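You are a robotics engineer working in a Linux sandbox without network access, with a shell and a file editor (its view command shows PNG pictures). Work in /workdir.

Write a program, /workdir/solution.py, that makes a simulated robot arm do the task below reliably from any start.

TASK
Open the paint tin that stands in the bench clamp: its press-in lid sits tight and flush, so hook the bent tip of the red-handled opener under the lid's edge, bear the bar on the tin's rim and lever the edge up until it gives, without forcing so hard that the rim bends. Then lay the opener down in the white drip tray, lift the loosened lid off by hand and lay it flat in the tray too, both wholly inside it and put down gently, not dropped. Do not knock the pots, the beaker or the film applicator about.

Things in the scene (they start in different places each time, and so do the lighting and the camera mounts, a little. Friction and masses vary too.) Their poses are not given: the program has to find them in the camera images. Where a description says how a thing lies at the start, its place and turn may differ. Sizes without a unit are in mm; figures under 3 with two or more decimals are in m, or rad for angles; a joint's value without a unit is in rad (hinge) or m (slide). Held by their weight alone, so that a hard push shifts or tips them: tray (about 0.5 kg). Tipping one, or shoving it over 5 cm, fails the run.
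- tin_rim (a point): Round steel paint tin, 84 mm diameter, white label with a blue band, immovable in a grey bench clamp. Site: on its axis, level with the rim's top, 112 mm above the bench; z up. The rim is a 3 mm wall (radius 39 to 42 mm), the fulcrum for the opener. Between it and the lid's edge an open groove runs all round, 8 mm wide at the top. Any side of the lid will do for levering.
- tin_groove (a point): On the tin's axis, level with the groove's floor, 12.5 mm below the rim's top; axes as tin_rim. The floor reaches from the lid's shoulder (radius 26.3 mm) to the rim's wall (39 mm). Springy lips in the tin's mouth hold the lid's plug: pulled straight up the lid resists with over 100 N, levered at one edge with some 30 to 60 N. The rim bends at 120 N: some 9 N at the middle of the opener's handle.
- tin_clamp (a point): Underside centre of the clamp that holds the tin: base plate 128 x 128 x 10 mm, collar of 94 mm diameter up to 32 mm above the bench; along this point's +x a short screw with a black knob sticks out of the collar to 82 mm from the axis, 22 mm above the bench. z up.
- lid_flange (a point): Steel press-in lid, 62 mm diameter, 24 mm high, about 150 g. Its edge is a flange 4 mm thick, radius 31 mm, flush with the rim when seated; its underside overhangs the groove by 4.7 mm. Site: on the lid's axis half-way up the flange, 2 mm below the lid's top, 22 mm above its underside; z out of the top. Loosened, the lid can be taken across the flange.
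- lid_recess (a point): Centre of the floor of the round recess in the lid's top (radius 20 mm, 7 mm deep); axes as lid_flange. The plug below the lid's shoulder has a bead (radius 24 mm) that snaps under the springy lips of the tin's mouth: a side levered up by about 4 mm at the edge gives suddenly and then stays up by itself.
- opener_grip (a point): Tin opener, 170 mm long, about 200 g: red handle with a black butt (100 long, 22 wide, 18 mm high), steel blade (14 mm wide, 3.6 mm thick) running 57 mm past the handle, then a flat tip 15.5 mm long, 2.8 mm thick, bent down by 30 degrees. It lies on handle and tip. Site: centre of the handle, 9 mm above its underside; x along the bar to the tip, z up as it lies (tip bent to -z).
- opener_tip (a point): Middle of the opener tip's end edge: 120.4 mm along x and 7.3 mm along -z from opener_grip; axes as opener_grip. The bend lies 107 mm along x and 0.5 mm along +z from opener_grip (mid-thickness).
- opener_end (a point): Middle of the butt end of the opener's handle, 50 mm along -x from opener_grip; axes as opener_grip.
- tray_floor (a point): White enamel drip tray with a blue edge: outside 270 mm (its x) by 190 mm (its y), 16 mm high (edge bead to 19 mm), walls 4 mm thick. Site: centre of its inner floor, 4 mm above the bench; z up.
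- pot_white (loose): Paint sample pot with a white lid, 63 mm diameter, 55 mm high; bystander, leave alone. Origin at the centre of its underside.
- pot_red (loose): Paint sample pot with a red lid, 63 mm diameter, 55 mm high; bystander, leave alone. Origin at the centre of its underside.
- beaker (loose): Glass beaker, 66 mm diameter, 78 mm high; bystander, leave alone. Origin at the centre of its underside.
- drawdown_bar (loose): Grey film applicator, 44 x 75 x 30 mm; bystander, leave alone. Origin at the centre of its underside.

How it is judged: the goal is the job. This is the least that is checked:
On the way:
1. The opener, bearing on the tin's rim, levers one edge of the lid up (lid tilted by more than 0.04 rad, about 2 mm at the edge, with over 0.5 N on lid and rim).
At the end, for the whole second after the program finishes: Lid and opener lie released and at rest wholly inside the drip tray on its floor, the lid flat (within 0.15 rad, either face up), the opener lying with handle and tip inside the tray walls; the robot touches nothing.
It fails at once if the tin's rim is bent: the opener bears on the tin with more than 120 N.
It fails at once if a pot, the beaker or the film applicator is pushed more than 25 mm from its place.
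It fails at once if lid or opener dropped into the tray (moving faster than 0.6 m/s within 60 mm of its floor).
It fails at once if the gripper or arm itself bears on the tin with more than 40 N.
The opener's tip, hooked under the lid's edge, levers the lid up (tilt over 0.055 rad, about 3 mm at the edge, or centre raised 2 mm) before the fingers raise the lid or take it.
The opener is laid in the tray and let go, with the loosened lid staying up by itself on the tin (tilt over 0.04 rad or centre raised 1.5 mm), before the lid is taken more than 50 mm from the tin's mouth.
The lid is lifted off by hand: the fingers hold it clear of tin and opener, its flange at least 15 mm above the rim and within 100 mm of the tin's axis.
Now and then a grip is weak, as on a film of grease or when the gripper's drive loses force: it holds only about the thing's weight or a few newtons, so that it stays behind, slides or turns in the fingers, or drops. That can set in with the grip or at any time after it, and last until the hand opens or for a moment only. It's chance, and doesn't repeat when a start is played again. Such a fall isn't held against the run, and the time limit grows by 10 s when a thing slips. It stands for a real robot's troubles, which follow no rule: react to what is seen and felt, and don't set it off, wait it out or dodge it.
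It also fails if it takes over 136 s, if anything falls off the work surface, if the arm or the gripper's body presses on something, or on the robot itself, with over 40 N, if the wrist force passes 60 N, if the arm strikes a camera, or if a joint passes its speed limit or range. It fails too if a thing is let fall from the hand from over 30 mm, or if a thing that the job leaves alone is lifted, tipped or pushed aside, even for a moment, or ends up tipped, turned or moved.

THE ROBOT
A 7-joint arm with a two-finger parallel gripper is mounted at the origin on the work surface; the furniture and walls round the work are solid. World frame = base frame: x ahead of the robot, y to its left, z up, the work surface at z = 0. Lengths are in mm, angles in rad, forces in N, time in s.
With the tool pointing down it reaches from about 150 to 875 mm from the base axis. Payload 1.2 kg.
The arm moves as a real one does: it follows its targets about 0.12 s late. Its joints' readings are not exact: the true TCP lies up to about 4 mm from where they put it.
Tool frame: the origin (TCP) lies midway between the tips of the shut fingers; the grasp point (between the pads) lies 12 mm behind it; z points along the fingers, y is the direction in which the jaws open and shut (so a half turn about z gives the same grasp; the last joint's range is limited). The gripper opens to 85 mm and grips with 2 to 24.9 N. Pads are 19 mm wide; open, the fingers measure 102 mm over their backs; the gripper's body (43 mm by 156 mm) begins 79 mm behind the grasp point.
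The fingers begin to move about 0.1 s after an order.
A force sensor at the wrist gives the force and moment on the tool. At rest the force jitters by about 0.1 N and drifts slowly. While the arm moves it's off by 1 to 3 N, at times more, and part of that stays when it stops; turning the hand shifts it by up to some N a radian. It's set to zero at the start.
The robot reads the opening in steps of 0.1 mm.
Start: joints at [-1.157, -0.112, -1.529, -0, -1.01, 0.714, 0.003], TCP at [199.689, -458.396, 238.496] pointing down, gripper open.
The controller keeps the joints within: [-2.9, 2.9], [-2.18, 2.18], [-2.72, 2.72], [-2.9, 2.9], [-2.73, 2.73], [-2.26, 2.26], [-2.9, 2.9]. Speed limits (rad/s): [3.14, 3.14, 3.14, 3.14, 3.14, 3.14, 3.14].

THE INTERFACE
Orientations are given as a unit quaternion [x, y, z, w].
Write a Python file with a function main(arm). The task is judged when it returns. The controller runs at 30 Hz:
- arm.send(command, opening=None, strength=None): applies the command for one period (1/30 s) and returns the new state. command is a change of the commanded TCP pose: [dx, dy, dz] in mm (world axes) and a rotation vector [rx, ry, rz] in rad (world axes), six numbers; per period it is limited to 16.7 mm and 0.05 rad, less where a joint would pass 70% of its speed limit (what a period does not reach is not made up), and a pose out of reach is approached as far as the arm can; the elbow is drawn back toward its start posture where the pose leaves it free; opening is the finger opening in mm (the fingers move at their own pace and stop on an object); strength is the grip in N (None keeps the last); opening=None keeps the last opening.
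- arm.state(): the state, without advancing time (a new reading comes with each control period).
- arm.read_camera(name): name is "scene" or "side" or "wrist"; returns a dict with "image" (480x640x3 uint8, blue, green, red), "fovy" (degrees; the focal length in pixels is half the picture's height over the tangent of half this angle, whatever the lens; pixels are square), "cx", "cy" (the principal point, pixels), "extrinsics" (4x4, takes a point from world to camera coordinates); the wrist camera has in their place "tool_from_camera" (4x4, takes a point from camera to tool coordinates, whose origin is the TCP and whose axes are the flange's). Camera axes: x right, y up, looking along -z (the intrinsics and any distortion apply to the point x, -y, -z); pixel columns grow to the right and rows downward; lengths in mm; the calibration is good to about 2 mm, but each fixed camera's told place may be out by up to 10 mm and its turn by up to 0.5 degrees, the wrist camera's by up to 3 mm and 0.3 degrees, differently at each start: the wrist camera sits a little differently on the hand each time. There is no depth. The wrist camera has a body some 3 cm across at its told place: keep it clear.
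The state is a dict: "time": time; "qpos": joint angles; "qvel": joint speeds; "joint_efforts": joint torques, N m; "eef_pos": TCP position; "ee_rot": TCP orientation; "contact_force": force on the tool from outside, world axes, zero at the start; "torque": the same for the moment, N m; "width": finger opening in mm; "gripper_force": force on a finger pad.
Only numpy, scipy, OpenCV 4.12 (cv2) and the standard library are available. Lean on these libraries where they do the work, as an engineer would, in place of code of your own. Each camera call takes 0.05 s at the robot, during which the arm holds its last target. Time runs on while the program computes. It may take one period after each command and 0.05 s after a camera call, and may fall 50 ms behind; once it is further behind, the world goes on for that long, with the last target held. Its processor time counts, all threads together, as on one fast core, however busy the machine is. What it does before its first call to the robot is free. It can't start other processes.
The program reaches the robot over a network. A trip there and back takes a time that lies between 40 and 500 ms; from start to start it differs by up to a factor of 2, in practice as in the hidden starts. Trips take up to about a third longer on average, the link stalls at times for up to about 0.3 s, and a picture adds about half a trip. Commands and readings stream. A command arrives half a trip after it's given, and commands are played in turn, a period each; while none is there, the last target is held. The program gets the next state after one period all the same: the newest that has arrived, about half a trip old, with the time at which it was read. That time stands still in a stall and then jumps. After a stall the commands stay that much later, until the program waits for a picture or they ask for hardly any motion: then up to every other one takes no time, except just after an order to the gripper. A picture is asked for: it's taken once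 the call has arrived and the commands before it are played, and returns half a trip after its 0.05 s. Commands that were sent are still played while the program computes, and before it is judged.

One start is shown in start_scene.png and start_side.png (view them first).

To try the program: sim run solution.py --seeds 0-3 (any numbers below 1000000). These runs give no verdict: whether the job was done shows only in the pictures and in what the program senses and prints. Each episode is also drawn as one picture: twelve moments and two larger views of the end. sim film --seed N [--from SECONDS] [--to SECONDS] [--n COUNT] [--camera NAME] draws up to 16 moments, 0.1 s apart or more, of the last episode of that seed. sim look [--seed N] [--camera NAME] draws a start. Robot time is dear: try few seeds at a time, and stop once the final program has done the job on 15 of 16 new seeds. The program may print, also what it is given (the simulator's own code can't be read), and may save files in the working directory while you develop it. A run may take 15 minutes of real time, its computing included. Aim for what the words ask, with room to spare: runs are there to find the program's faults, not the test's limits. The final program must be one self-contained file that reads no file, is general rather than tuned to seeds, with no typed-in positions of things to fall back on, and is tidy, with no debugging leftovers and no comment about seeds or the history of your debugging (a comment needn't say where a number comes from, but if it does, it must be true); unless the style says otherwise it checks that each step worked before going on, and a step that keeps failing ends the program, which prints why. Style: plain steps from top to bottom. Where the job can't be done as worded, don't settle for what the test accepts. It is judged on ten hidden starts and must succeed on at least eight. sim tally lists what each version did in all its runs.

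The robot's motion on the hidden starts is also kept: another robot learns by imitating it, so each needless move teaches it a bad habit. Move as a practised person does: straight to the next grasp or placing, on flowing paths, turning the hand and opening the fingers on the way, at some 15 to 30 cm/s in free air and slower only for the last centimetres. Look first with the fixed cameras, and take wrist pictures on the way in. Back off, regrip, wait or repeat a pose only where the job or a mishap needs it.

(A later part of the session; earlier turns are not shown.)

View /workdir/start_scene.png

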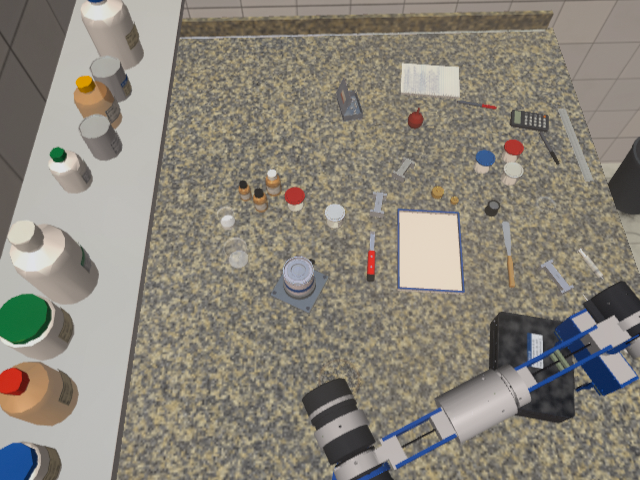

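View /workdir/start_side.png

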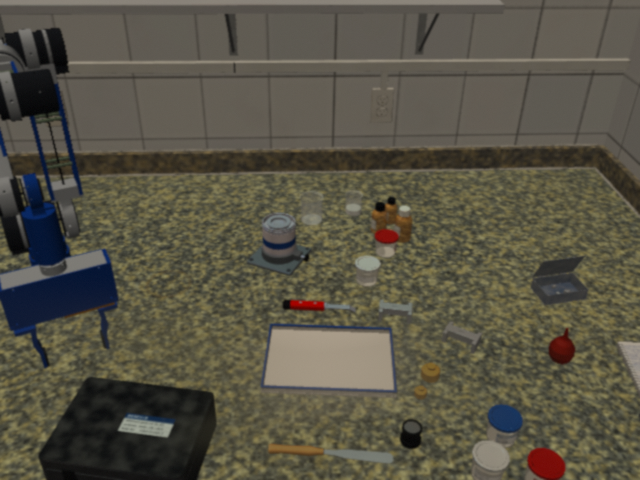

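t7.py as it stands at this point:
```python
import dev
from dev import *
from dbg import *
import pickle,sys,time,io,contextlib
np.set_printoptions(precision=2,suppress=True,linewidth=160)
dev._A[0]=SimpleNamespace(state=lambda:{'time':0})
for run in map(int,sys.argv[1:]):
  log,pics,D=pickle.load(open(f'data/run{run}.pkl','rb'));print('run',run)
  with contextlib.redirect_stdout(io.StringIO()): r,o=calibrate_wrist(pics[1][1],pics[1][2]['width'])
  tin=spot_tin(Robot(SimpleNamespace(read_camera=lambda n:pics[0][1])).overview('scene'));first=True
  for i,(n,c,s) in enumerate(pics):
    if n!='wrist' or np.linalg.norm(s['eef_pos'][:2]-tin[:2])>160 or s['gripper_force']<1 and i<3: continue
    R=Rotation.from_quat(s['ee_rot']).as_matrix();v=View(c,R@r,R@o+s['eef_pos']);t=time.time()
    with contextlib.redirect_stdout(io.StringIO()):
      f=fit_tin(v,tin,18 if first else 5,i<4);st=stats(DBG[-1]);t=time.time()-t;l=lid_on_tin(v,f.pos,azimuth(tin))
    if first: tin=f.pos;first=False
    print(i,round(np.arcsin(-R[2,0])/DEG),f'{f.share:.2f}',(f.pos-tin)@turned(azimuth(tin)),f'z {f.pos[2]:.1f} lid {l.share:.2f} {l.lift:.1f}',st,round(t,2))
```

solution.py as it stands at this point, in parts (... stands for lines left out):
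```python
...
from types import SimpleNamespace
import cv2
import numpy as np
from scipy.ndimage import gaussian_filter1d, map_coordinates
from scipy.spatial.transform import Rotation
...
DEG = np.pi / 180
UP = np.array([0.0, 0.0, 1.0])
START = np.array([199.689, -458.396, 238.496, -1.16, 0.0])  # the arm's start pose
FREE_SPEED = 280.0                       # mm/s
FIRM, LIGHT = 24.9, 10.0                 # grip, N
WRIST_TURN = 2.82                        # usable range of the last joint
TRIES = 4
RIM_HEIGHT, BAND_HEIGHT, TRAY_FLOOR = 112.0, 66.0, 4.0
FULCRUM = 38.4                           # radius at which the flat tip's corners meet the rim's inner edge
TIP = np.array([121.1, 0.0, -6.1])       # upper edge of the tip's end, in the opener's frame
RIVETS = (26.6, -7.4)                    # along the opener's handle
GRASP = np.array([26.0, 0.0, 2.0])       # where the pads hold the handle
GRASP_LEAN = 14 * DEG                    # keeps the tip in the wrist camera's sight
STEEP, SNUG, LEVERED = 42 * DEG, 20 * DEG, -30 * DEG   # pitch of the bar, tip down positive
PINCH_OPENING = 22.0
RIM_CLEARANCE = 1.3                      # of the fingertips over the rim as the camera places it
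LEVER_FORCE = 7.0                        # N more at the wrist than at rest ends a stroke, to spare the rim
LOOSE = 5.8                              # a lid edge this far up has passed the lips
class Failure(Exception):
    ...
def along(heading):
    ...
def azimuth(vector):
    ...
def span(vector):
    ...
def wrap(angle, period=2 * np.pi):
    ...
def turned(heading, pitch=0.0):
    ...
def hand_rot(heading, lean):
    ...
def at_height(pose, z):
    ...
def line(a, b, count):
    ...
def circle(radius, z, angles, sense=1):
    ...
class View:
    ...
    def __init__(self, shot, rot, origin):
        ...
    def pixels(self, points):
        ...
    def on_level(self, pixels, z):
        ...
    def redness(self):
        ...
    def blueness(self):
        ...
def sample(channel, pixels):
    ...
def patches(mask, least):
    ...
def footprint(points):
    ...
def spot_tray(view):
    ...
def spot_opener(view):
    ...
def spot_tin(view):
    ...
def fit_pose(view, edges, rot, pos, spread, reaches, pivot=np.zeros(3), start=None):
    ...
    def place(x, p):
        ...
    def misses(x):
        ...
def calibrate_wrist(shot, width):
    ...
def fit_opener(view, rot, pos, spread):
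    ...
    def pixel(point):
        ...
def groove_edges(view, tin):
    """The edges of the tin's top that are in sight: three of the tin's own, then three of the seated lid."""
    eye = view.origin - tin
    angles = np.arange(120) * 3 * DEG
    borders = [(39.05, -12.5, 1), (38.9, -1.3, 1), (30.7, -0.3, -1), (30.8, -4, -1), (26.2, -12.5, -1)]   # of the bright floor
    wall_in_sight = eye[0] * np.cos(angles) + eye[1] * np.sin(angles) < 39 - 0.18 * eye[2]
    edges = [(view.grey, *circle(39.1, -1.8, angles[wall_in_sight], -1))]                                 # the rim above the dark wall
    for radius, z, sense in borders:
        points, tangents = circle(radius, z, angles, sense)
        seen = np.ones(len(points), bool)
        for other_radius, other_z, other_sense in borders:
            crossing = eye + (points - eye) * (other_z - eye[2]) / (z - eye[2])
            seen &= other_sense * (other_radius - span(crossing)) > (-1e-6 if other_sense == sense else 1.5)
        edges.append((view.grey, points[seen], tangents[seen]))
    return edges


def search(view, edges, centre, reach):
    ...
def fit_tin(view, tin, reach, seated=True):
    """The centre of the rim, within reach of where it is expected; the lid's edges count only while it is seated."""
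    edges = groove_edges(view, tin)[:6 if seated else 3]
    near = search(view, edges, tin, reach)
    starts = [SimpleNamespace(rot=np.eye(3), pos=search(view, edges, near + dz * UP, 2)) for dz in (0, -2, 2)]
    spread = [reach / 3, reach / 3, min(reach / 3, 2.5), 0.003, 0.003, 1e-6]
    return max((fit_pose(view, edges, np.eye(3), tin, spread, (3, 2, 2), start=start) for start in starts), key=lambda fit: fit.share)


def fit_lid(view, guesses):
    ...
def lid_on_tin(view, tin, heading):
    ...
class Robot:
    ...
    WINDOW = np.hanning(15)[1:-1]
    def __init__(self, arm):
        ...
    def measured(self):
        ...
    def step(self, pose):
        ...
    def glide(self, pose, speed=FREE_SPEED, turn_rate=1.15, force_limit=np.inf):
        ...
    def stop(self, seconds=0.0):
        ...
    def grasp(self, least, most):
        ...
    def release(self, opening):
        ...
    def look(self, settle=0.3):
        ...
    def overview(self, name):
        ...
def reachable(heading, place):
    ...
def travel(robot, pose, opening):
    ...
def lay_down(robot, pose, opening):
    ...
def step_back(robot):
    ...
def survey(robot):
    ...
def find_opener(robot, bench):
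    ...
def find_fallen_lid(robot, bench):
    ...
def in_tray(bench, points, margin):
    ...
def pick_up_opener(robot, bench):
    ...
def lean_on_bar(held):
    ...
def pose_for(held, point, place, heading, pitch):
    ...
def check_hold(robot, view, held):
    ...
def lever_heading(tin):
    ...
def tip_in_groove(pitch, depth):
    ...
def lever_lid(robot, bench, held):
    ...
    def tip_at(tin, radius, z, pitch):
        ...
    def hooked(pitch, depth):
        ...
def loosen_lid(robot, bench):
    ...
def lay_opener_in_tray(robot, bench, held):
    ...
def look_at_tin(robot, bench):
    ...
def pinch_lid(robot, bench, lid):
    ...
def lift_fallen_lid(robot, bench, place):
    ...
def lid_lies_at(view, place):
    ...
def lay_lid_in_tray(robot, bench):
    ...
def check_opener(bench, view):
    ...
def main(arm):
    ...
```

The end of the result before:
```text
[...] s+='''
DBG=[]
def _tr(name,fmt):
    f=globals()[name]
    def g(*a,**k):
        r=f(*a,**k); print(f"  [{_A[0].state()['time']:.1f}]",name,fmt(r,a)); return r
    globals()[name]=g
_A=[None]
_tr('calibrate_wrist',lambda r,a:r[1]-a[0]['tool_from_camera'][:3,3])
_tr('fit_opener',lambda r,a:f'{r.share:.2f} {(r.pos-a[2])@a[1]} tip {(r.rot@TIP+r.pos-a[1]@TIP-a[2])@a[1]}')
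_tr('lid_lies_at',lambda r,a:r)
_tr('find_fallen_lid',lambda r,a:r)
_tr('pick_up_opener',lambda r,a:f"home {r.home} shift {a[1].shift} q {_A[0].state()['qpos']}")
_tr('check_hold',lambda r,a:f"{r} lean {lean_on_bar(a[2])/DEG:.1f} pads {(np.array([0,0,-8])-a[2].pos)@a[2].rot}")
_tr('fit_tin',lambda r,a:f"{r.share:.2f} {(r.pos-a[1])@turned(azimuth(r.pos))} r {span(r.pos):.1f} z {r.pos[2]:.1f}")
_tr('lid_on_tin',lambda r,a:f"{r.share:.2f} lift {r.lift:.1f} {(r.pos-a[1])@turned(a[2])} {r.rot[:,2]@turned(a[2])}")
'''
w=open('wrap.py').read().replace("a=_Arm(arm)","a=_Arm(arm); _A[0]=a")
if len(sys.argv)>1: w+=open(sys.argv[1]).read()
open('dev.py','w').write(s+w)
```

```bash
cd /workdir; sed -n 300,510p solution.py; cat wrap.py
```

```bash
cd /workdir; python3 mk.py; python3 t7.py 5 6 7 8 9 10; cat dbg.py show.py
```

```text
        fits.append(fit_pose(view, [(view.grey, *edge) for edge in edges], rot, pos, [1, 1, 1.5, 0.04, 0.04, 1e-6], (4, 3, 2)))
    return max(fits, key=lambda fit: fit.share)


def lid_on_tin(view, tin, heading):
    """The lid's pose after levering along heading, with how far its highest edge stands above the rim."""
    lid = fit_lid(view, [(turned(heading, lift / 62), tin + lift / 2 * UP + lift / 5 * along(heading)) for lift in (0, 3, 6, 9)])
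    lid.lift = lid.pos[2] + 31 * span(lid.rot[:, 2]) - tin[2]
    return lid


# ---------------------------------------------------------------- the arm

class Robot:
    """Streams hand poses through a short smoothing window, so that successive moves flow into each other."""

    WINDOW = np.hanning(15)[1:-1]

    def __init__(self, arm):
        self.arm = arm
        self.pose = self.sent = START               # where the hand is bound, and the last smoothed command
        self.recent = [START] * len(self.WINDOW)
        self.opening, self.strength = None, FIRM
        self.mount = None                           # pose of the wrist camera on the hand
        self.gap = None                             # width of the thing that is held
        self.forces = [np.zeros(3)] * 5             # the latest readings of the wrist force
        self.rest_force = np.zeros(3)               # and their value when the arm last stood still for a picture
        self.lost_at = None                         # place and heading of the hand when a thing left it

    def measured(self):
        state = self.arm.state()
        return Rotation.from_quat(state["ee_rot"]).as_matrix(), state["eef_pos"]

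    def step(self, pose):
        self.pose, self.recent = pose, self.recent[1:] + [pose]
        smooth = np.average(self.recent, 0, self.WINDOW)
        turn = Rotation.from_matrix(hand_rot(*smooth[3:]) @ hand_rot(*self.sent[3:]).T).as_rotvec()
        state = self.arm.send([*(smooth[:3] - self.sent[:3]), *turn], opening=self.opening, strength=self.strength)
        self.sent, self.forces = smooth, self.forces[1:] + [state["contact_force"]]
        if self.gap and state["width"] < max(self.gap - 12, self.gap / 2):
            rot, pos = self.measured()
            self.gap, self.lost_at = None, (pos, azimuth(rot[:, 1]) - np.pi / 2)
        return state

    def glide(self, pose, speed=FREE_SPEED, turn_rate=1.15, force_limit=np.inf):
        """Head for a pose. Gives up, returning False, if the held thing is lost or the wrist force passes the limit."""
        start, change, holding = self.pose, pose - self.pose, self.gap
        periods = max(1, round(30 * max(np.linalg.norm(change[:3]) / speed, np.linalg.norm(change[3:]) / turn_rate)))
        for share in np.arange(1, periods + 1) / periods:
            self.step(start + share * change)
            if self.gap != holding or np.linalg.norm(np.median(self.forces, 0) - self.rest_force) > force_limit:
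                return False
        return True

    def stop(self, seconds=0.0):
        """Come to rest and stay."""
        for _ in range(len(self.WINDOW) - 1 + round(30 * seconds)):
            self.step(self.pose)

    def grasp(self, least, most):
        """Close the fingers; True once they press on something of the expected width."""
        self.stop()
        self.opening, self.strength = 0, FIRM
        widths = {}
        for _ in range(75):
            state = self.step(self.pose)
            width = widths[state["time"]] = state["width"]
            if width < least:
                break
            if width < most and state["gripper_force"] > 0.3 and np.ptp(list(widths.values())[-3:]) < 0.4:
                self.gap = width
                break
        return self.gap is not None

    def release(self, opening):
        self.gap, self.opening = None, opening
        for _ in range(8):
            self.step(self.pose)

    def look(self, settle=0.3):
        self.stop(settle)
        shot = self.arm.read_camera("wrist")
        if self.mount is None:
            self.mount = calibrate_wrist(shot, self.arm.state()["width"])
        self.rest_force = self.arm.state()["contact_force"]
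        rot, pos = self.measured()
        return View(shot, rot @ self.mount[0], rot @ self.mount[1] + pos)

    def overview(self, name):
        """A white-balanced picture from a fixed camera."""
        shot = self.arm.read_camera(name)
        pose = np.linalg.inv(shot["extrinsics"])
        white = np.percentile(shot["image"][::3, ::3], 96, axis=(0, 1))
        return View({**shot, "image": shot["image"] * (white.mean() / white)}, pose[:3, :3], pose[:3, 3])


def reachable(heading, place):
    """The heading nearest to the wanted one that the last joint allows at this place."""
    return azimuth(place) + np.clip(wrap(heading - azimuth(place)), -WRIST_TURN, WRIST_TURN)


def travel(robot, pose, opening):
    """Take the empty hand to a pose, rising first if it is low among the things."""
    if robot.pose[2] < 120:
        robot.glide(at_height(robot.pose, 135))
    robot.opening = opening
    robot.glide(pose)


def lay_down(robot, pose, opening):
    """Carry the held thing to a pose, lower it and let go; True if it was held until then."""
    cruise = at_height(robot.pose + 0.35 * (pose - robot.pose), max(robot.pose[2], 135))
    if not (robot.gap and robot.glide(cruise) and robot.glide(at_height(pose, pose[2] + 45)) and robot.glide(at_height(pose, pose[2] + 12), 160)):
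        return False
    robot.strength = LIGHT      # a thing that has shifted then yields in the fingers as it touches down
    robot.glide(pose, 50)
    robot.stop(0.1)
    held = robot.gap is not None
    robot.release(opening)
    return held


def step_back(robot):
    """Clear the scene camera's sight of the bench and return its picture."""
    travel(robot, START, 85)
    robot.stop(0.3)
    return robot.overview("scene")


# ---------------------------------------------------------------- finding the things

def survey(robot):
    """Find tin, tray and opener with the fixed cameras."""
    tin = tray = opener = None
    views = []
    for name in ("scene", "side"):
        views.append(robot.overview(name))
        tin = spot_tin(views[-1]) if tin is None else tin
        tray, opener = tray or spot_tray(views[-1]), opener or spot_opener(views[-1])
        if tin is not None and tray and opener:
            return SimpleNamespace(tin=tin, tray=tray[0], tray_heading=tray[1], opener=opener, first_view=views[0], shift=None, seated=True)
    missing = [name for name, thing in (("tin", tin), ("tray", tray), ("opener", opener)) if thing is None]
    raise Failure("the fixed cameras do not show the " + " or the ".join(missing))


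def find_opener(robot, bench):
    """Look at the opener from above the place where it is expected; returns its pose."""
    if robot.lost_at:
        place, heading = robot.lost_at
        bench.opener, robot.lost_at = (place - GRASP[0] * along(heading), heading), None
    for _ in range(TRIES):
        centre, heading = bench.opener
        travel(robot, np.r_[(centre - 5 * along(heading))[:2], 125, reachable(heading, centre), GRASP_LEAN], 85)
        view = robot.look()
        seen = spot_opener(view)
        if seen and abs(wrap(seen[1] - robot.pose[3])) < 30 * DEG:
            opener = fit_opener(view, turned(seen[1]), seen[0], [5, 5, 4, 0.005, 0.005, 0.05])
            if opener.share > 0.7:
                return opener
        bench.opener = seen or spot_opener(step_back(robot))
        if not bench.opener:
            raise Failure("the opener is nowhere to be seen")
    raise Failure("the opener does not lie flat and right side up")


def find_fallen_lid(robot, bench):
    """The middle of the steel-coloured disc that was not in the first picture, or None."""
    view, first = step_back(robot), bench.first_view
    changed = np.linalg.norm(cv2.GaussianBlur(view.image - first.image, (3, 3), 0), axis=2) > 14
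    steel = abs(view.blueness() - sample(cv2.blur(first.blueness(), (9, 9)), first.pixels(bench.tin - bench.shift)[None])) < 0.08
    disc = cv2.getStructuringElement(cv2.MORPH_ELLIPSE, (21, 21)).astype(np.float32)
    score = cv2.filter2D((changed & steel).astype(np.float32), -1, disc / disc.sum())
    pixels = np.argwhere(score > 0.6)[:, ::-1]
    places = view.on_level(pixels, 16) + bench.shift
    from_tin = np.linalg.norm(pixels - view.pixels(bench.tin - bench.shift), axis=1)
    weights = score[pixels[:, 1], pixels[:, 0]] * ((from_tin > 12) & (span(places) < 850) & (places[:, 0] > 250))
    if not weights.any():
        return None
    return places[(weights > 0.9 * weights.max()) & (span(places - places[weights.argmax()]) < 30)].mean(0)


def in_tray(bench, points, margin):
    return np.all(np.abs((points - bench.tray) @ turned(bench.tray_heading))[..., :2] < np.array([131, 91]) - margin)


# ---------------------------------------------------------------- the opener

def pick_up_opener(robot, bench):
    """Grasp the handle; returns the opener's pose in the hand, and the hand's pose as home."""
    for _ in range(TRIES):
        opener = find_opener(robot, bench)
        if bench.shift is None:
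            # Tin and tray share the error that the fixed camera made about the opener.
            bench.shift = opener.pos - bench.opener[0]
            bench.tin, bench.tray = bench.tin + bench.shift, bench.tray + bench.shift
        heading = reachable(azimuth(opener.rot[:, 0]), opener.pos)
        pads = opener.rot @ GRASP + opener.pos

        # Where the gripper's body would meet the tin, come down to one side; the closing fingers draw the handle over.
        ahead, beside, _ = (bench.tin - pads) @ turned(heading)
        past_body = max(0, abs(ahead + 23) - 24)
        aside = np.clip(78 + np.sqrt(50 ** 2 - past_body ** 2) - abs(beside), 0, 22) if past_body < 50 else 0
        pads = pads - np.sign(beside) * aside * along(heading + np.pi / 2)
        bench.opener = pads - turned(heading) @ GRASP, heading

        fingertips = pads + 8 * np.sin(GRASP_LEAN) * along(heading)
        grasp = np.r_[fingertips[:2], opener.pos[2] - 7.7 + 9.5 * np.sin(GRASP_LEAN), heading, GRASP_LEAN]
        robot.opening = 38 + 2 * aside
        robot.glide(at_height(grasp, grasp[2] + 45), 220)
        robot.glide(at_height(grasp, grasp[2] + 15), 160)
        robot.glide(grasp, 70)

import pickle as _p, os as _os, traceback as _tb
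_main = main
class _Arm:
    def __init__(s, a): s.a=a; s.log=[]; s.pics=[]; s.marks=[]
    def state(s): return s.a.state()
    def send(s, c, **k):
        r=s.a.send(c, **k); s.log.append((r, np.array(c), k.get('opening'))); return r
    def read_camera(s, n):
        r=s.a.read_camera(n); s.pics.append((n, r, s.a.state())); return r
def main(arm):
    np.set_printoptions(precision=2, suppress=True, linewidth=160)
    a=_Arm(arm)
    try: _main(a)
    except Exception: print(_tb.format_exc())
    k=0
    while True:
        try: f=open(f'/workdir/data/run{k}.pkl','xb'); break
        except FileExistsError: k+=1
    _p.dump((a.log,a.pics,[(d[0].image.astype(np.uint8),)+d[1:] for d in globals().get('DBG',[])]),f); f.close(); print('saved run',k)
```

```text
run 5
2 14 0.94 [0. 0. 0.] z 110.9 lid 1.00 0.1 -0.49(2) -0.19(13) +0.08(34) -0.13(5) +0.10(47) 0.04
3 -28 0.90 [-0.11  2.65  1.6 ] z 112.5 lid 1.00 -0.0 -0.79(37) +0.01(40) - +0.82(35) - 0.02
4 44 0.87 [-1.09  1.31  1.17] z 112.1 lid 0.94 7.2 -0.09(12) -0.42(17) -0.05(39) 0.01
5 0 1.00 [-0.48  2.21  0.06] z 111.0 lid 0.98 5.5 -0.28(62) -0.63(61) +0.03(42) 0.01
6 0 0.50 [-0.73  5.03 -0.13] z 110.8 lid 0.03 8.8 -0.29(12) -0.06(27) +0.02(42) 0.01
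run 6
2 14 0.92 [0. 0. 0.] z 109.9 lid 1.00 0.1 - -0.13(9) +0.02(34) -0.25(3) +0.04(47) 0.04
3 -28 0.93 [-0.2   2.95  1.99] z 111.9 lid 1.00 0.2 -0.58(40) +0.00(39) - +0.74(32) - 0.02
4 44 0.82 [-0.69  1.27  2.03] z 111.9 lid 0.93 7.0 -0.15(14) -0.64(10) +0.06(40) 0.01
5 0 1.00 [-0.24  1.67  0.45] z 110.3 lid 0.97 5.9 -0.29(61) -0.43(64) +0.02(41) 0.01
run 7
2 14 0.90 [0. 0. 0.] z 110.5 lid 1.00 0.2 - -0.09(10) +0.00(32) +0.17(3) -0.04(49) 0.04
3 -28 0.97 [-0.38  3.55  1.43] z 112.0 lid 1.00 0.3 -0.80(45) +0.03(41) - +0.79(38) - 0.02
4 44 0.84 [-0.4   0.58  1.32] z 111.9 lid 0.94 7.4 -0.23(11) -0.26(20) +0.03(38) 0.01
5 0 1.00 [-0.37  1.38 -0.61] z 109.9 lid 0.93 5.4 -0.22(61) -0.42(61) +0.00(41) 0.01
7 0 1.00 [-0.28 -0.8  -0.17] z 110.4 lid 0.93 5.3 -0.21(61) -0.38(61) -0.02(41) 0.01
8 0 1.00 [-0.19  1.41 -0.17] z 110.4 lid 0.16 7.5 -0.21(61) -0.38(62) -0.02(41) 0.01
run 8
2 14 0.92 [0. 0. 0.] z 111.1 lid 1.00 0.1 - -0.18(6) +0.09(33) +0.12(1) +0.17(43) 0.04
3 -28 0.91 [-0.33  4.19  1.37] z 112.5 lid 1.00 -0.0 -0.61(35) +0.05(37) - +0.83(33) - 0.02
4 44 0.88 [-0.73  1.44  1.01] z 112.1 lid 0.93 7.4 -0.07(10) -0.37(15) +0.04(38) 0.01
5 0 1.00 [-0.4   2.44 -0.03] z 111.1 lid 0.93 5.7 -0.38(61) -0.57(64) +0.07(41) 0.01
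6 0 1.00 [-0.11  2.16  0.07] z 111.2 lid 0.89 3.9 -0.36(61) -0.48(64) +0.05(41) 0.01
8 0 1.00 [-0.14  1.31  0.03] z 111.1 lid 1.00 -0.6 -0.33(61) -0.62(64) +0.05(41) 0.01
10 0 1.00 [-0.07  1.32  0.09] z 111.2 lid 1.00 -0.6 -0.26(61) -0.63(64) +0.08(41) 0.01
12 0 1.00 [-0.1   1.13  0.03] z 111.1 lid 1.00 -0.7 -0.35(61) -0.64(64) +0.05(41) 0.01
run 9
2 14 0.92 [0. 0. 0.] z 111.1 lid 1.00 0.1 - -0.18(6) +0.09(33) +0.12(1) +0.17(43) 0.03
3 -28 0.91 [-0.33  4.19  1.37] z 112.5 lid 1.00 -0.0 -0.61(35) +0.05(37) - +0.83(33) - 0.02
4 44 0.88 [-0.73  1.44  1.01] z 112.1 lid 0.93 7.4 -0.07(10) -0.37(15) +0.04(38) 0.01
5 0 0.93 [-0.94  0.66 -0.18] z 110.9 lid 0.76 7.5 -0.43(53) -0.41(61) +0.03(41) 0.01
run 10
2 14 0.90 [0. 0. 0.] z 110.5 lid 1.00 0.2 - -0.09(10) +0.00(32) +0.17(3) -0.04(49) 0.04
3 -28 0.97 [-0.38  3.55  1.43] z 112.0 lid 1.00 0.3 -0.80(45) +0.03(41) - +0.79(38) - 0.02
4 44 0.84 [-0.4   0.58  1.32] z 111.9 lid 0.94 7.4 -0.23(11) -0.26(20) +0.03(38) 0.01
5 0 0.95 [-1.05 -0.49 -0.09] z 110.4 lid 0.78 4.7 -0.41(54) -0.67(60) +0.09(41) 0.01
7 14 0.84 [ 0.09 -0.89 -0.11] z 110.4 lid 0.82 6.9 - -0.00(9) -0.01(34) 0.01
8 -28 0.98 [0.4  4.   1.45] z 112.0 lid 1.00 7.4 -0.35(44) -0.42(40) - 0.01
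10 14 0.87 [ 0.09 -0.02 -0.05] z 110.5 lid 0.89 6.1 -0.37(3) -0.04(16) -0.01(34) 0.01
11 -28 0.99 [-0.05  4.16  1.47] z 112.0 lid 1.00 5.9 -0.32(45) -0.38(40) - 0.01
12 44 0.88 [0.75 1.53 3.35] z 113.9 lid 0.94 7.6 -0.34(12) -0.34(20) -0.02(41) 0.01
15 14 0.87 [-0.03 -0.28  0.11] z 110.6 lid 0.49 9.1 -0.30(4) -0.06(16) +0.01(34) 0.01
16 -28 1.00 [-0.75  3.12  1.5 ] z 112.0 lid 0.98 8.4 -0.29(44) -0.40(40) - 0.01
17 44 0.83 [1.08 1.85 4.4 ] z 114.9 lid 0.57 10.7 -0.41(16) -0.32(22) +0.04(38) 0.01
import cv2,numpy as np
def draw(d,k=3,pad=25,size=None):
    view,px,tg,found,matched,group,miss=d
    ins=np.all((px>0)&(px<[640,480]),1);
    if not ins.any(): ins[:]=True;px=np.clip(px,0,470)
    lo=np.clip(px[ins].min(0)-pad,0,None).astype(int);hi=(px[ins].max(0)+pad).astype(int)
    im=np.clip(view.image[lo[1]:hi[1],lo[0]:hi[0]]*1.3,0,255).astype(np.uint8)
    if size: k=size/max(im.shape[:2])
    im=cv2.resize(im,None,fx=k,fy=k,interpolation=cv2.INTER_CUBIC)
    for p,m in zip(px,matched): cv2.circle(im,tuple(((p-lo+.5)*k*16).astype(int).tolist()),20,(0,255,0) if m else (0,0,255),-1,cv2.LINE_AA,4)
    if size: im=cv2.copyMakeBorder(im,0,max(0,size-im.shape[0]),0,max(0,size-im.shape[1]),0)[:size,:size]
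    return im
def stats(d):
    view,px,tg,found,matched,group,miss=d
    return ' '.join(f'{np.median(miss[(group==g)&found]):+.2f}({(matched&(group==g)).sum()})' if ((group==g)&found).any() else '-' for g in range(group.max()+1))
def sheet(ims,n,name='m.png'):
    ims=ims+[ims[0]*0]*(-len(ims)%n);cv2.imwrite(name,np.vstack([np.hstack(ims[i:i+n]) for i in range(0,len(ims),n)]))
import pickle,sys,cv2,numpy as np,types
from dbg import *
log,pics,D=pickle.load(open(f'data/run{sys.argv[1]}.pkl','rb'))
ims=[]
for n,c,s in pics:
    im=c['image'].copy();cv2.putText(im,f"{s['time']:.1f}",(5,20),0,.7,(0,255,255),2);ims.append(im)
sel=[int(a) for a in sys.argv[2:]] or range(len(ims))
sheet([ims[i] for i in sel],4 if len(sel)>9 else 3)
D=[(types.SimpleNamespace(image=d[0]),)+d[1:] for d in D]
for d in D: print(stats(d))
sheet([draw(d,size=400) for d in D],5,'m2.png')
```

```bash
cd /workdir; cp solution.py sol_bak.py; for v in "39.1, -0.9" "39.5, -1.3" "39.3, -0.8"; do sed "s/circle(39.1, -1.8,/circle($v,/" sol_bak.py > solution.py; python3 mk.py; echo "== $v"; python3 t7.py 5 6 7 8 | grep -E "^(2|3|4|5) "; done; cp sol_bak.py solution.py
```

```text
== 39.1, -0.9
2 14 0.93 [0. 0. 0.] z 110.8 lid 1.00 0.2 -0.19(1) -0.16(13) +0.08(34) -0.16(5) +0.11(47) 0.04
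3 -28 0.95 [-0.75  2.58  0.21] z 111.0 lid 1.00 0.6 -0.13(39) +0.21(40) - +0.63(39) - 0.02
4 44 0.94 [-0.61  1.37  0.61] z 111.4 lid 0.93 7.4 -0.20(13) +0.02(20) -0.13(39) 0.01
5 0 1.00 [-0.61  2.2  -0.7 ] z 110.1 lid 0.98 6.2 -0.10(62) -0.11(61) -0.04(42) 0.01
2 14 0.92 [0. 0. 0.] z 109.9 lid 1.00 0.1 - -0.13(9) +0.02(34) -0.25(3) +0.04(47) 0.04
3 -28 0.97 [-0.81  2.92  0.45] z 110.3 lid 1.00 0.8 -0.03(40) +0.22(39) - +0.53(38) - 0.02
4 44 0.95 [-0.1   1.31  1.31] z 111.2 lid 0.93 7.3 -0.08(12) -0.10(20) +0.06(40) 0.01
5 0 1.00 [-0.36  1.65 -0.31] z 109.6 lid 0.97 6.6 +0.00(61) -0.01(64) -0.04(41) 0.01
2 14 0.90 [0. 0. 0.] z 110.5 lid 1.00 0.2 - -0.09(10) +0.00(32) +0.17(3) -0.04(49) 0.04
3 -28 0.98 [-0.82  3.56  0.31] z 110.8 lid 1.00 0.8 -0.08(44) +0.26(42) - +0.56(42) - 0.02
4 44 0.90 [-0.01  0.63  0.83] z 111.4 lid 0.94 7.6 -0.00(16) +0.09(20) -0.00(38) 0.01
5 0 1.00 [-0.47  1.37 -1.33] z 109.2 lid 0.93 6.0 +0.07(61) +0.02(61) -0.06(41) 0.01
2 14 0.92 [0. 0. 0.] z 111.1 lid 1.00 0.1 - -0.18(6) +0.09(33) +0.12(1) +0.17(43) 0.04
3 -28 0.97 [-1.    4.13 -0.27] z 110.9 lid 1.00 0.6 -0.02(38) +0.28(37) - +0.68(37) - 0.02
4 44 0.92 [-0.18  1.5   0.43] z 111.5 lid 0.93 7.6 +0.02(9) +0.11(18) +0.02(38) 0.01
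5 0 1.00 [-0.52  2.43 -0.77] z 110.3 lid 0.94 6.4 -0.10(61) -0.16(64) +0.03(41) 0.01
== 39.5, -1.3
2 14 0.93 [0. 0. 0.] z 110.8 lid 1.00 0.2 +0.75(1) -0.13(13) +0.07(34) -0.19(5) +0.12(47) 0.05
3 -28 0.96 [-1.19  2.47 -0.83] z 109.9 lid 1.00 1.1 +0.08(39) +0.43(40) - +0.43(40) - 0.02
4 44 0.94 [-0.42  1.35  0.38] z 111.1 lid 0.93 7.6 +0.32(14) +0.26(20) -0.17(39) 0.01
5 0 1.00 [-0.73  2.19 -1.07] z 109.7 lid 0.98 6.7 +0.13(62) +0.08(61) -0.02(42) 0.02
2 14 0.92 [0. 0. 0.] z 109.9 lid 1.00 0.1 - -0.13(9) +0.02(34) -0.25(3) +0.04(47) 0.04
3 -28 0.97 [-1.24  2.84 -0.67] z 109.2 lid 1.00 1.3 +0.18(40) +0.51(39) - +0.28(38) - 0.02
4 44 0.95 [0.31 1.26 0.84] z 110.7 lid 0.93 7.5 +0.09(14) +0.24(20) +0.09(40) 0.01
5 0 1.00 [-0.45  1.63 -0.75] z 109.1 lid 0.97 7.0 +0.19(61) +0.20(64) -0.01(41) 0.01
2 14 0.90 [0. 0. 0.] z 110.5 lid 1.00 0.2 - -0.09(10) +0.00(32) +0.16(3) -0.04(49) 0.04
3 -28 0.98 [-1.23  3.46 -0.77] z 109.8 lid 1.00 1.3 +0.11(44) +0.53(42) - +0.35(42) - 0.02
4 44 0.91 [0.11 0.65 0.73] z 111.3 lid 0.94 7.7 +0.53(17) +0.13(20) +0.01(38) 0.01
5 0 1.00 [-0.56  1.37 -1.74] z 108.8 lid 0.93 6.3 +0.21(61) +0.20(61) -0.06(41) 0.01
2 14 0.92 [0. 0. 0.] z 111.1 lid 1.00 0.1 - -0.18(6) +0.09(33) +0.12(1) +0.17(43) 0.04
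3 -28 0.96 [-1.38  4.02 -1.34] z 109.8 lid 1.00 1.0 +0.17(37) +0.52(38) - +0.41(37) - 0.02
4 44 0.94 [ 0.16  1.43 -0.03] z 111.1 lid 0.93 7.9 +0.35(10) +0.44(18) +0.07(40) 0.01
5 0 1.00 [-0.6   2.41 -1.16] z 110.0 lid 0.94 6.7 +0.15(61) +0.02(64) +0.02(41) 0.01
== 39.3, -0.8
2 14 0.93 [0. 0. 0.] z 110.8 lid 1.00 0.2 +0.31(1) -0.13(13) +0.07(34) -0.19(5) +0.12(47) 0.04
3 -28 0.96 [-1.15  2.51 -0.79] z 110.0 lid 1.00 1.1 +0.11(39) +0.48(40) - +0.38(40) - 0.02
4 44 0.94 [-0.48  1.36  0.44] z 111.2 lid 0.93 7.5 +0.20(13) +0.22(20) -0.20(39) 0.01
5 0 1.00 [-0.72  2.19 -1.09] z 109.7 lid 0.98 6.7 +0.10(62) +0.12(61) -0.04(42) 0.01
2 14 0.92 [0. 0. 0.] z 109.9 lid 1.00 0.1 - -0.12(9) +0.02(34) -0.25(3) +0.04(47) 0.04
3 -28 0.97 [-1.2   2.86 -0.63] z 109.3 lid 1.00 1.2 +0.21(40) +0.56(39) - +0.24(38) - 0.02
4 44 0.95 [0.31 1.26 0.82] z 110.7 lid 0.93 7.6 +0.14(12) +0.24(20) +0.07(40) 0.01
5 0 1.00 [-0.44  1.62 -0.78] z 109.1 lid 0.97 7.0 +0.18(61) +0.23(64) -0.02(41) 0.01
2 14 0.90 [0. 0. 0.] z 110.5 lid 1.00 0.2 - -0.09(10) +0.00(32) +0.16(3) -0.04(49) 0.04
3 -28 0.98 [-1.18  3.5  -0.71] z 109.8 lid 1.00 1.3 +0.16(44) +0.62(42) - +0.28(42) - 0.02
4 44 0.91 [0.07 0.66 0.79] z 111.3 lid 0.94 7.6 +0.44(16) +0.10(20) +0.00(38) 0.01
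5 0 1.00 [-0.56  1.38 -1.77] z 108.8 lid 0.93 6.4 +0.30(61) +0.25(61) -0.08(41) 0.01
2 14 0.92 [0. 0. 0.] z 111.1 lid 1.00 0.1 - -0.18(6) +0.09(33) +0.12(1) +0.17(43) 0.04
3 -28 0.96 [-1.35  4.05 -1.31] z 109.8 lid 1.00 1.0 +0.17(37) +0.57(38) - +0.40(37) - 0.02
4 44 0.94 [0.07 1.45 0.08] z 111.2 lid 0.93 7.8 +0.40(10) +0.37(18) +0.03(40) 0.01
5 0 1.00 [-0.6   2.42 -1.19] z 109.9 lid 0.94 6.8 +0.16(61) +0.04(64) +0.01(41) 0.01
```

```bash
cd /workdir; python3 - <<'E'
s=open('solution.py').read()
s=s.replace("circle(39.1, -1.8,","circle(39.1, -0.9,")
s=s.replace('''    """The centre of the rim, within reach of where it is expected; the lid's edges count only while it is seated."""
    edges = groove_edges(view, tin)[:6 if seated else 3]
''','''    """The centre of the rim, within reach of where it is expected: by the groove's floor while the lid is seated, else by its wall."""
    edges = groove_edges(view, tin)
    edges = edges[1:] if seated else edges[:3]
''')
open('solution.py','w').write(s)
E
python3 mk.py; python3 t7.py 5 6 7 8 10| grep -E "^(2|3|4|5|r)"; sim run dev.py --seeds 2
```

```text
run 5
2 14 0.93 [0. 0. 0.] z 110.8 lid 1.00 0.2 -0.15(13) +0.08(34) -0.17(5) +0.11(47) 0.04
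3 -28 0.99 [-0.71  2.53  0.22] z 111.0 lid 1.00 0.6 +0.32(40) - +0.48(39) - 0.02
4 44 0.94 [-0.64  1.37  0.64] z 111.4 lid 0.93 7.4 -0.20(13) +0.03(20) -0.16(39) 0.01
5 0 1.00 [-0.62  2.21 -0.67] z 110.1 lid 0.98 6.2 -0.10(62) -0.11(61) -0.04(42) 0.01
run 6
2 14 0.92 [0. 0. 0.] z 109.9 lid 1.00 0.1 -0.13(9) +0.02(34) -0.25(3) +0.04(47) 0.03
3 -28 1.00 [-0.78  2.93  0.5 ] z 110.4 lid 1.00 0.8 +0.26(39) - +0.50(38) - 0.02
4 44 0.95 [-0.1   1.31  1.31] z 111.2 lid 0.93 7.3 -0.08(12) -0.10(20) +0.06(40) 0.01
5 0 1.00 [-0.36  1.65 -0.31] z 109.6 lid 0.97 6.6 +0.00(61) -0.01(64) -0.04(41) 0.01
run 7
2 14 0.90 [0. 0. 0.] z 110.5 lid 1.00 0.2 -0.09(10) +0.00(32) +0.17(3) -0.04(49) 0.03
3 -28 1.00 [-0.96  3.39 -0.01] z 110.5 lid 1.00 1.0 +0.28(42) - +0.49(42) - 0.02
4 44 0.90 [-0.01  0.63  0.83] z 111.4 lid 0.94 7.6 -0.00(16) +0.09(20) -0.00(38) 0.01
5 0 1.00 [-0.47  1.37 -1.33] z 109.2 lid 0.93 6.0 +0.07(61) +0.02(61) -0.06(41) 0.01
run 8
2 14 0.92 [0. 0. 0.] z 111.1 lid 1.00 0.1 -0.18(6) +0.09(33) +0.12(1) +0.17(43) 0.03
3 -28 1.00 [-0.78  4.09  0.14] z 111.3 lid 1.00 0.4 +0.31(37) - +0.57(36) - 0.02
4 44 0.92 [-0.18  1.5   0.43] z 111.5 lid 0.93 7.6 +0.02(9) +0.11(18) +0.02(38) 0.01
5 0 1.00 [-0.52  2.43 -0.77] z 110.3 lid 0.94 6.4 -0.10(61) -0.16(64) +0.03(41) 0.01
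run 10
2 14 0.90 [0. 0. 0.] z 110.5 lid 1.00 0.2 -0.09(10) +0.00(32) +0.17(3) -0.04(49) 0.03
3 -28 1.00 [-0.96  3.39 -0.01] z 110.5 lid 1.00 1.0 +0.28(42) - +0.49(42) - 0.02
4 44 0.90 [-0.01  0.63  0.83] z 111.4 lid 0.94 7.6 -0.00(16) +0.09(20) -0.00(38) 0.01
5 0 0.95 [-1.06 -0.38 -0.86] z 109.7 lid 0.78 5.2 -0.16(54) -0.24(61) -0.01(41) 0.01
seed 2: ran (29.48 s, 0.16 s of it while the program computed)
  peaks (forces smoothed over 0.04 s; joint_speed as a share of its limit): {'wrist_N': 3.92, 'joint_speed': 0.55}
  printed:
      [3.9] calibrate_wrist [-3.71  1.59  0.5 ]
      [3.9] fit_opener 1.00 [-0.1  -0.58 -0.02] tip [-0.1  -0.73  0.04]
      [5.9] pick_up_opener home [493.22  42.78   3.58   0.65   0.24] shift [  7.92 -13.37  -0.02] q [-0.04 -0.15 -2.06  0.18 -0.79  0.25 -0.76]
      [8.2] fit_opener 1.00 [-1.22 -0.04 -0.85] tip [-1.22  0.28 -0.89]
      [8.2] check_hold True lean 14.0 pads [27.22 -0.03  3.21]
      [8.3] fit_tin 0.92 [-0.09  0.65 -1.45] r 686.6 z 110.5
      [10.6] fit_tin 1.00 [-0.9   3.25 -0.01] r 685.7 z 110.5
      [10.7] fit_opener 0.94 [-0.04 -0.07 -0.57] tip [-0.04 -0.09 -0.62]
      [10.7] check_hold True lean 14.0 pads [27.26  0.05  3.79]
      [15.1] fit_tin 0.90 [-0.08  0.61  0.74] r 686.5 z 111.3
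      [15.1] lid_on_tin 0.94 lift 7.6 [ 1.94 -0.87  3.35] [ 0.13 -0.05  0.99]
    lid edge levered up by 7.6 mm
      [21.5] fit_tin 0.96 [-1.06 -0.37 -0.84] r 685.5 z 109.7
      [21.5] lid_on_tin 0.78 lift 5.2 [ 2.63 -0.78  1.93] [ 0.1  -0.02  0.99]
      [27.9] lid_lies_at True
    done: lid and opener lie in the tray
    saved run 11
seed 2 drawn, picture: /workdir/pics/film_15_2.png
1 run
```

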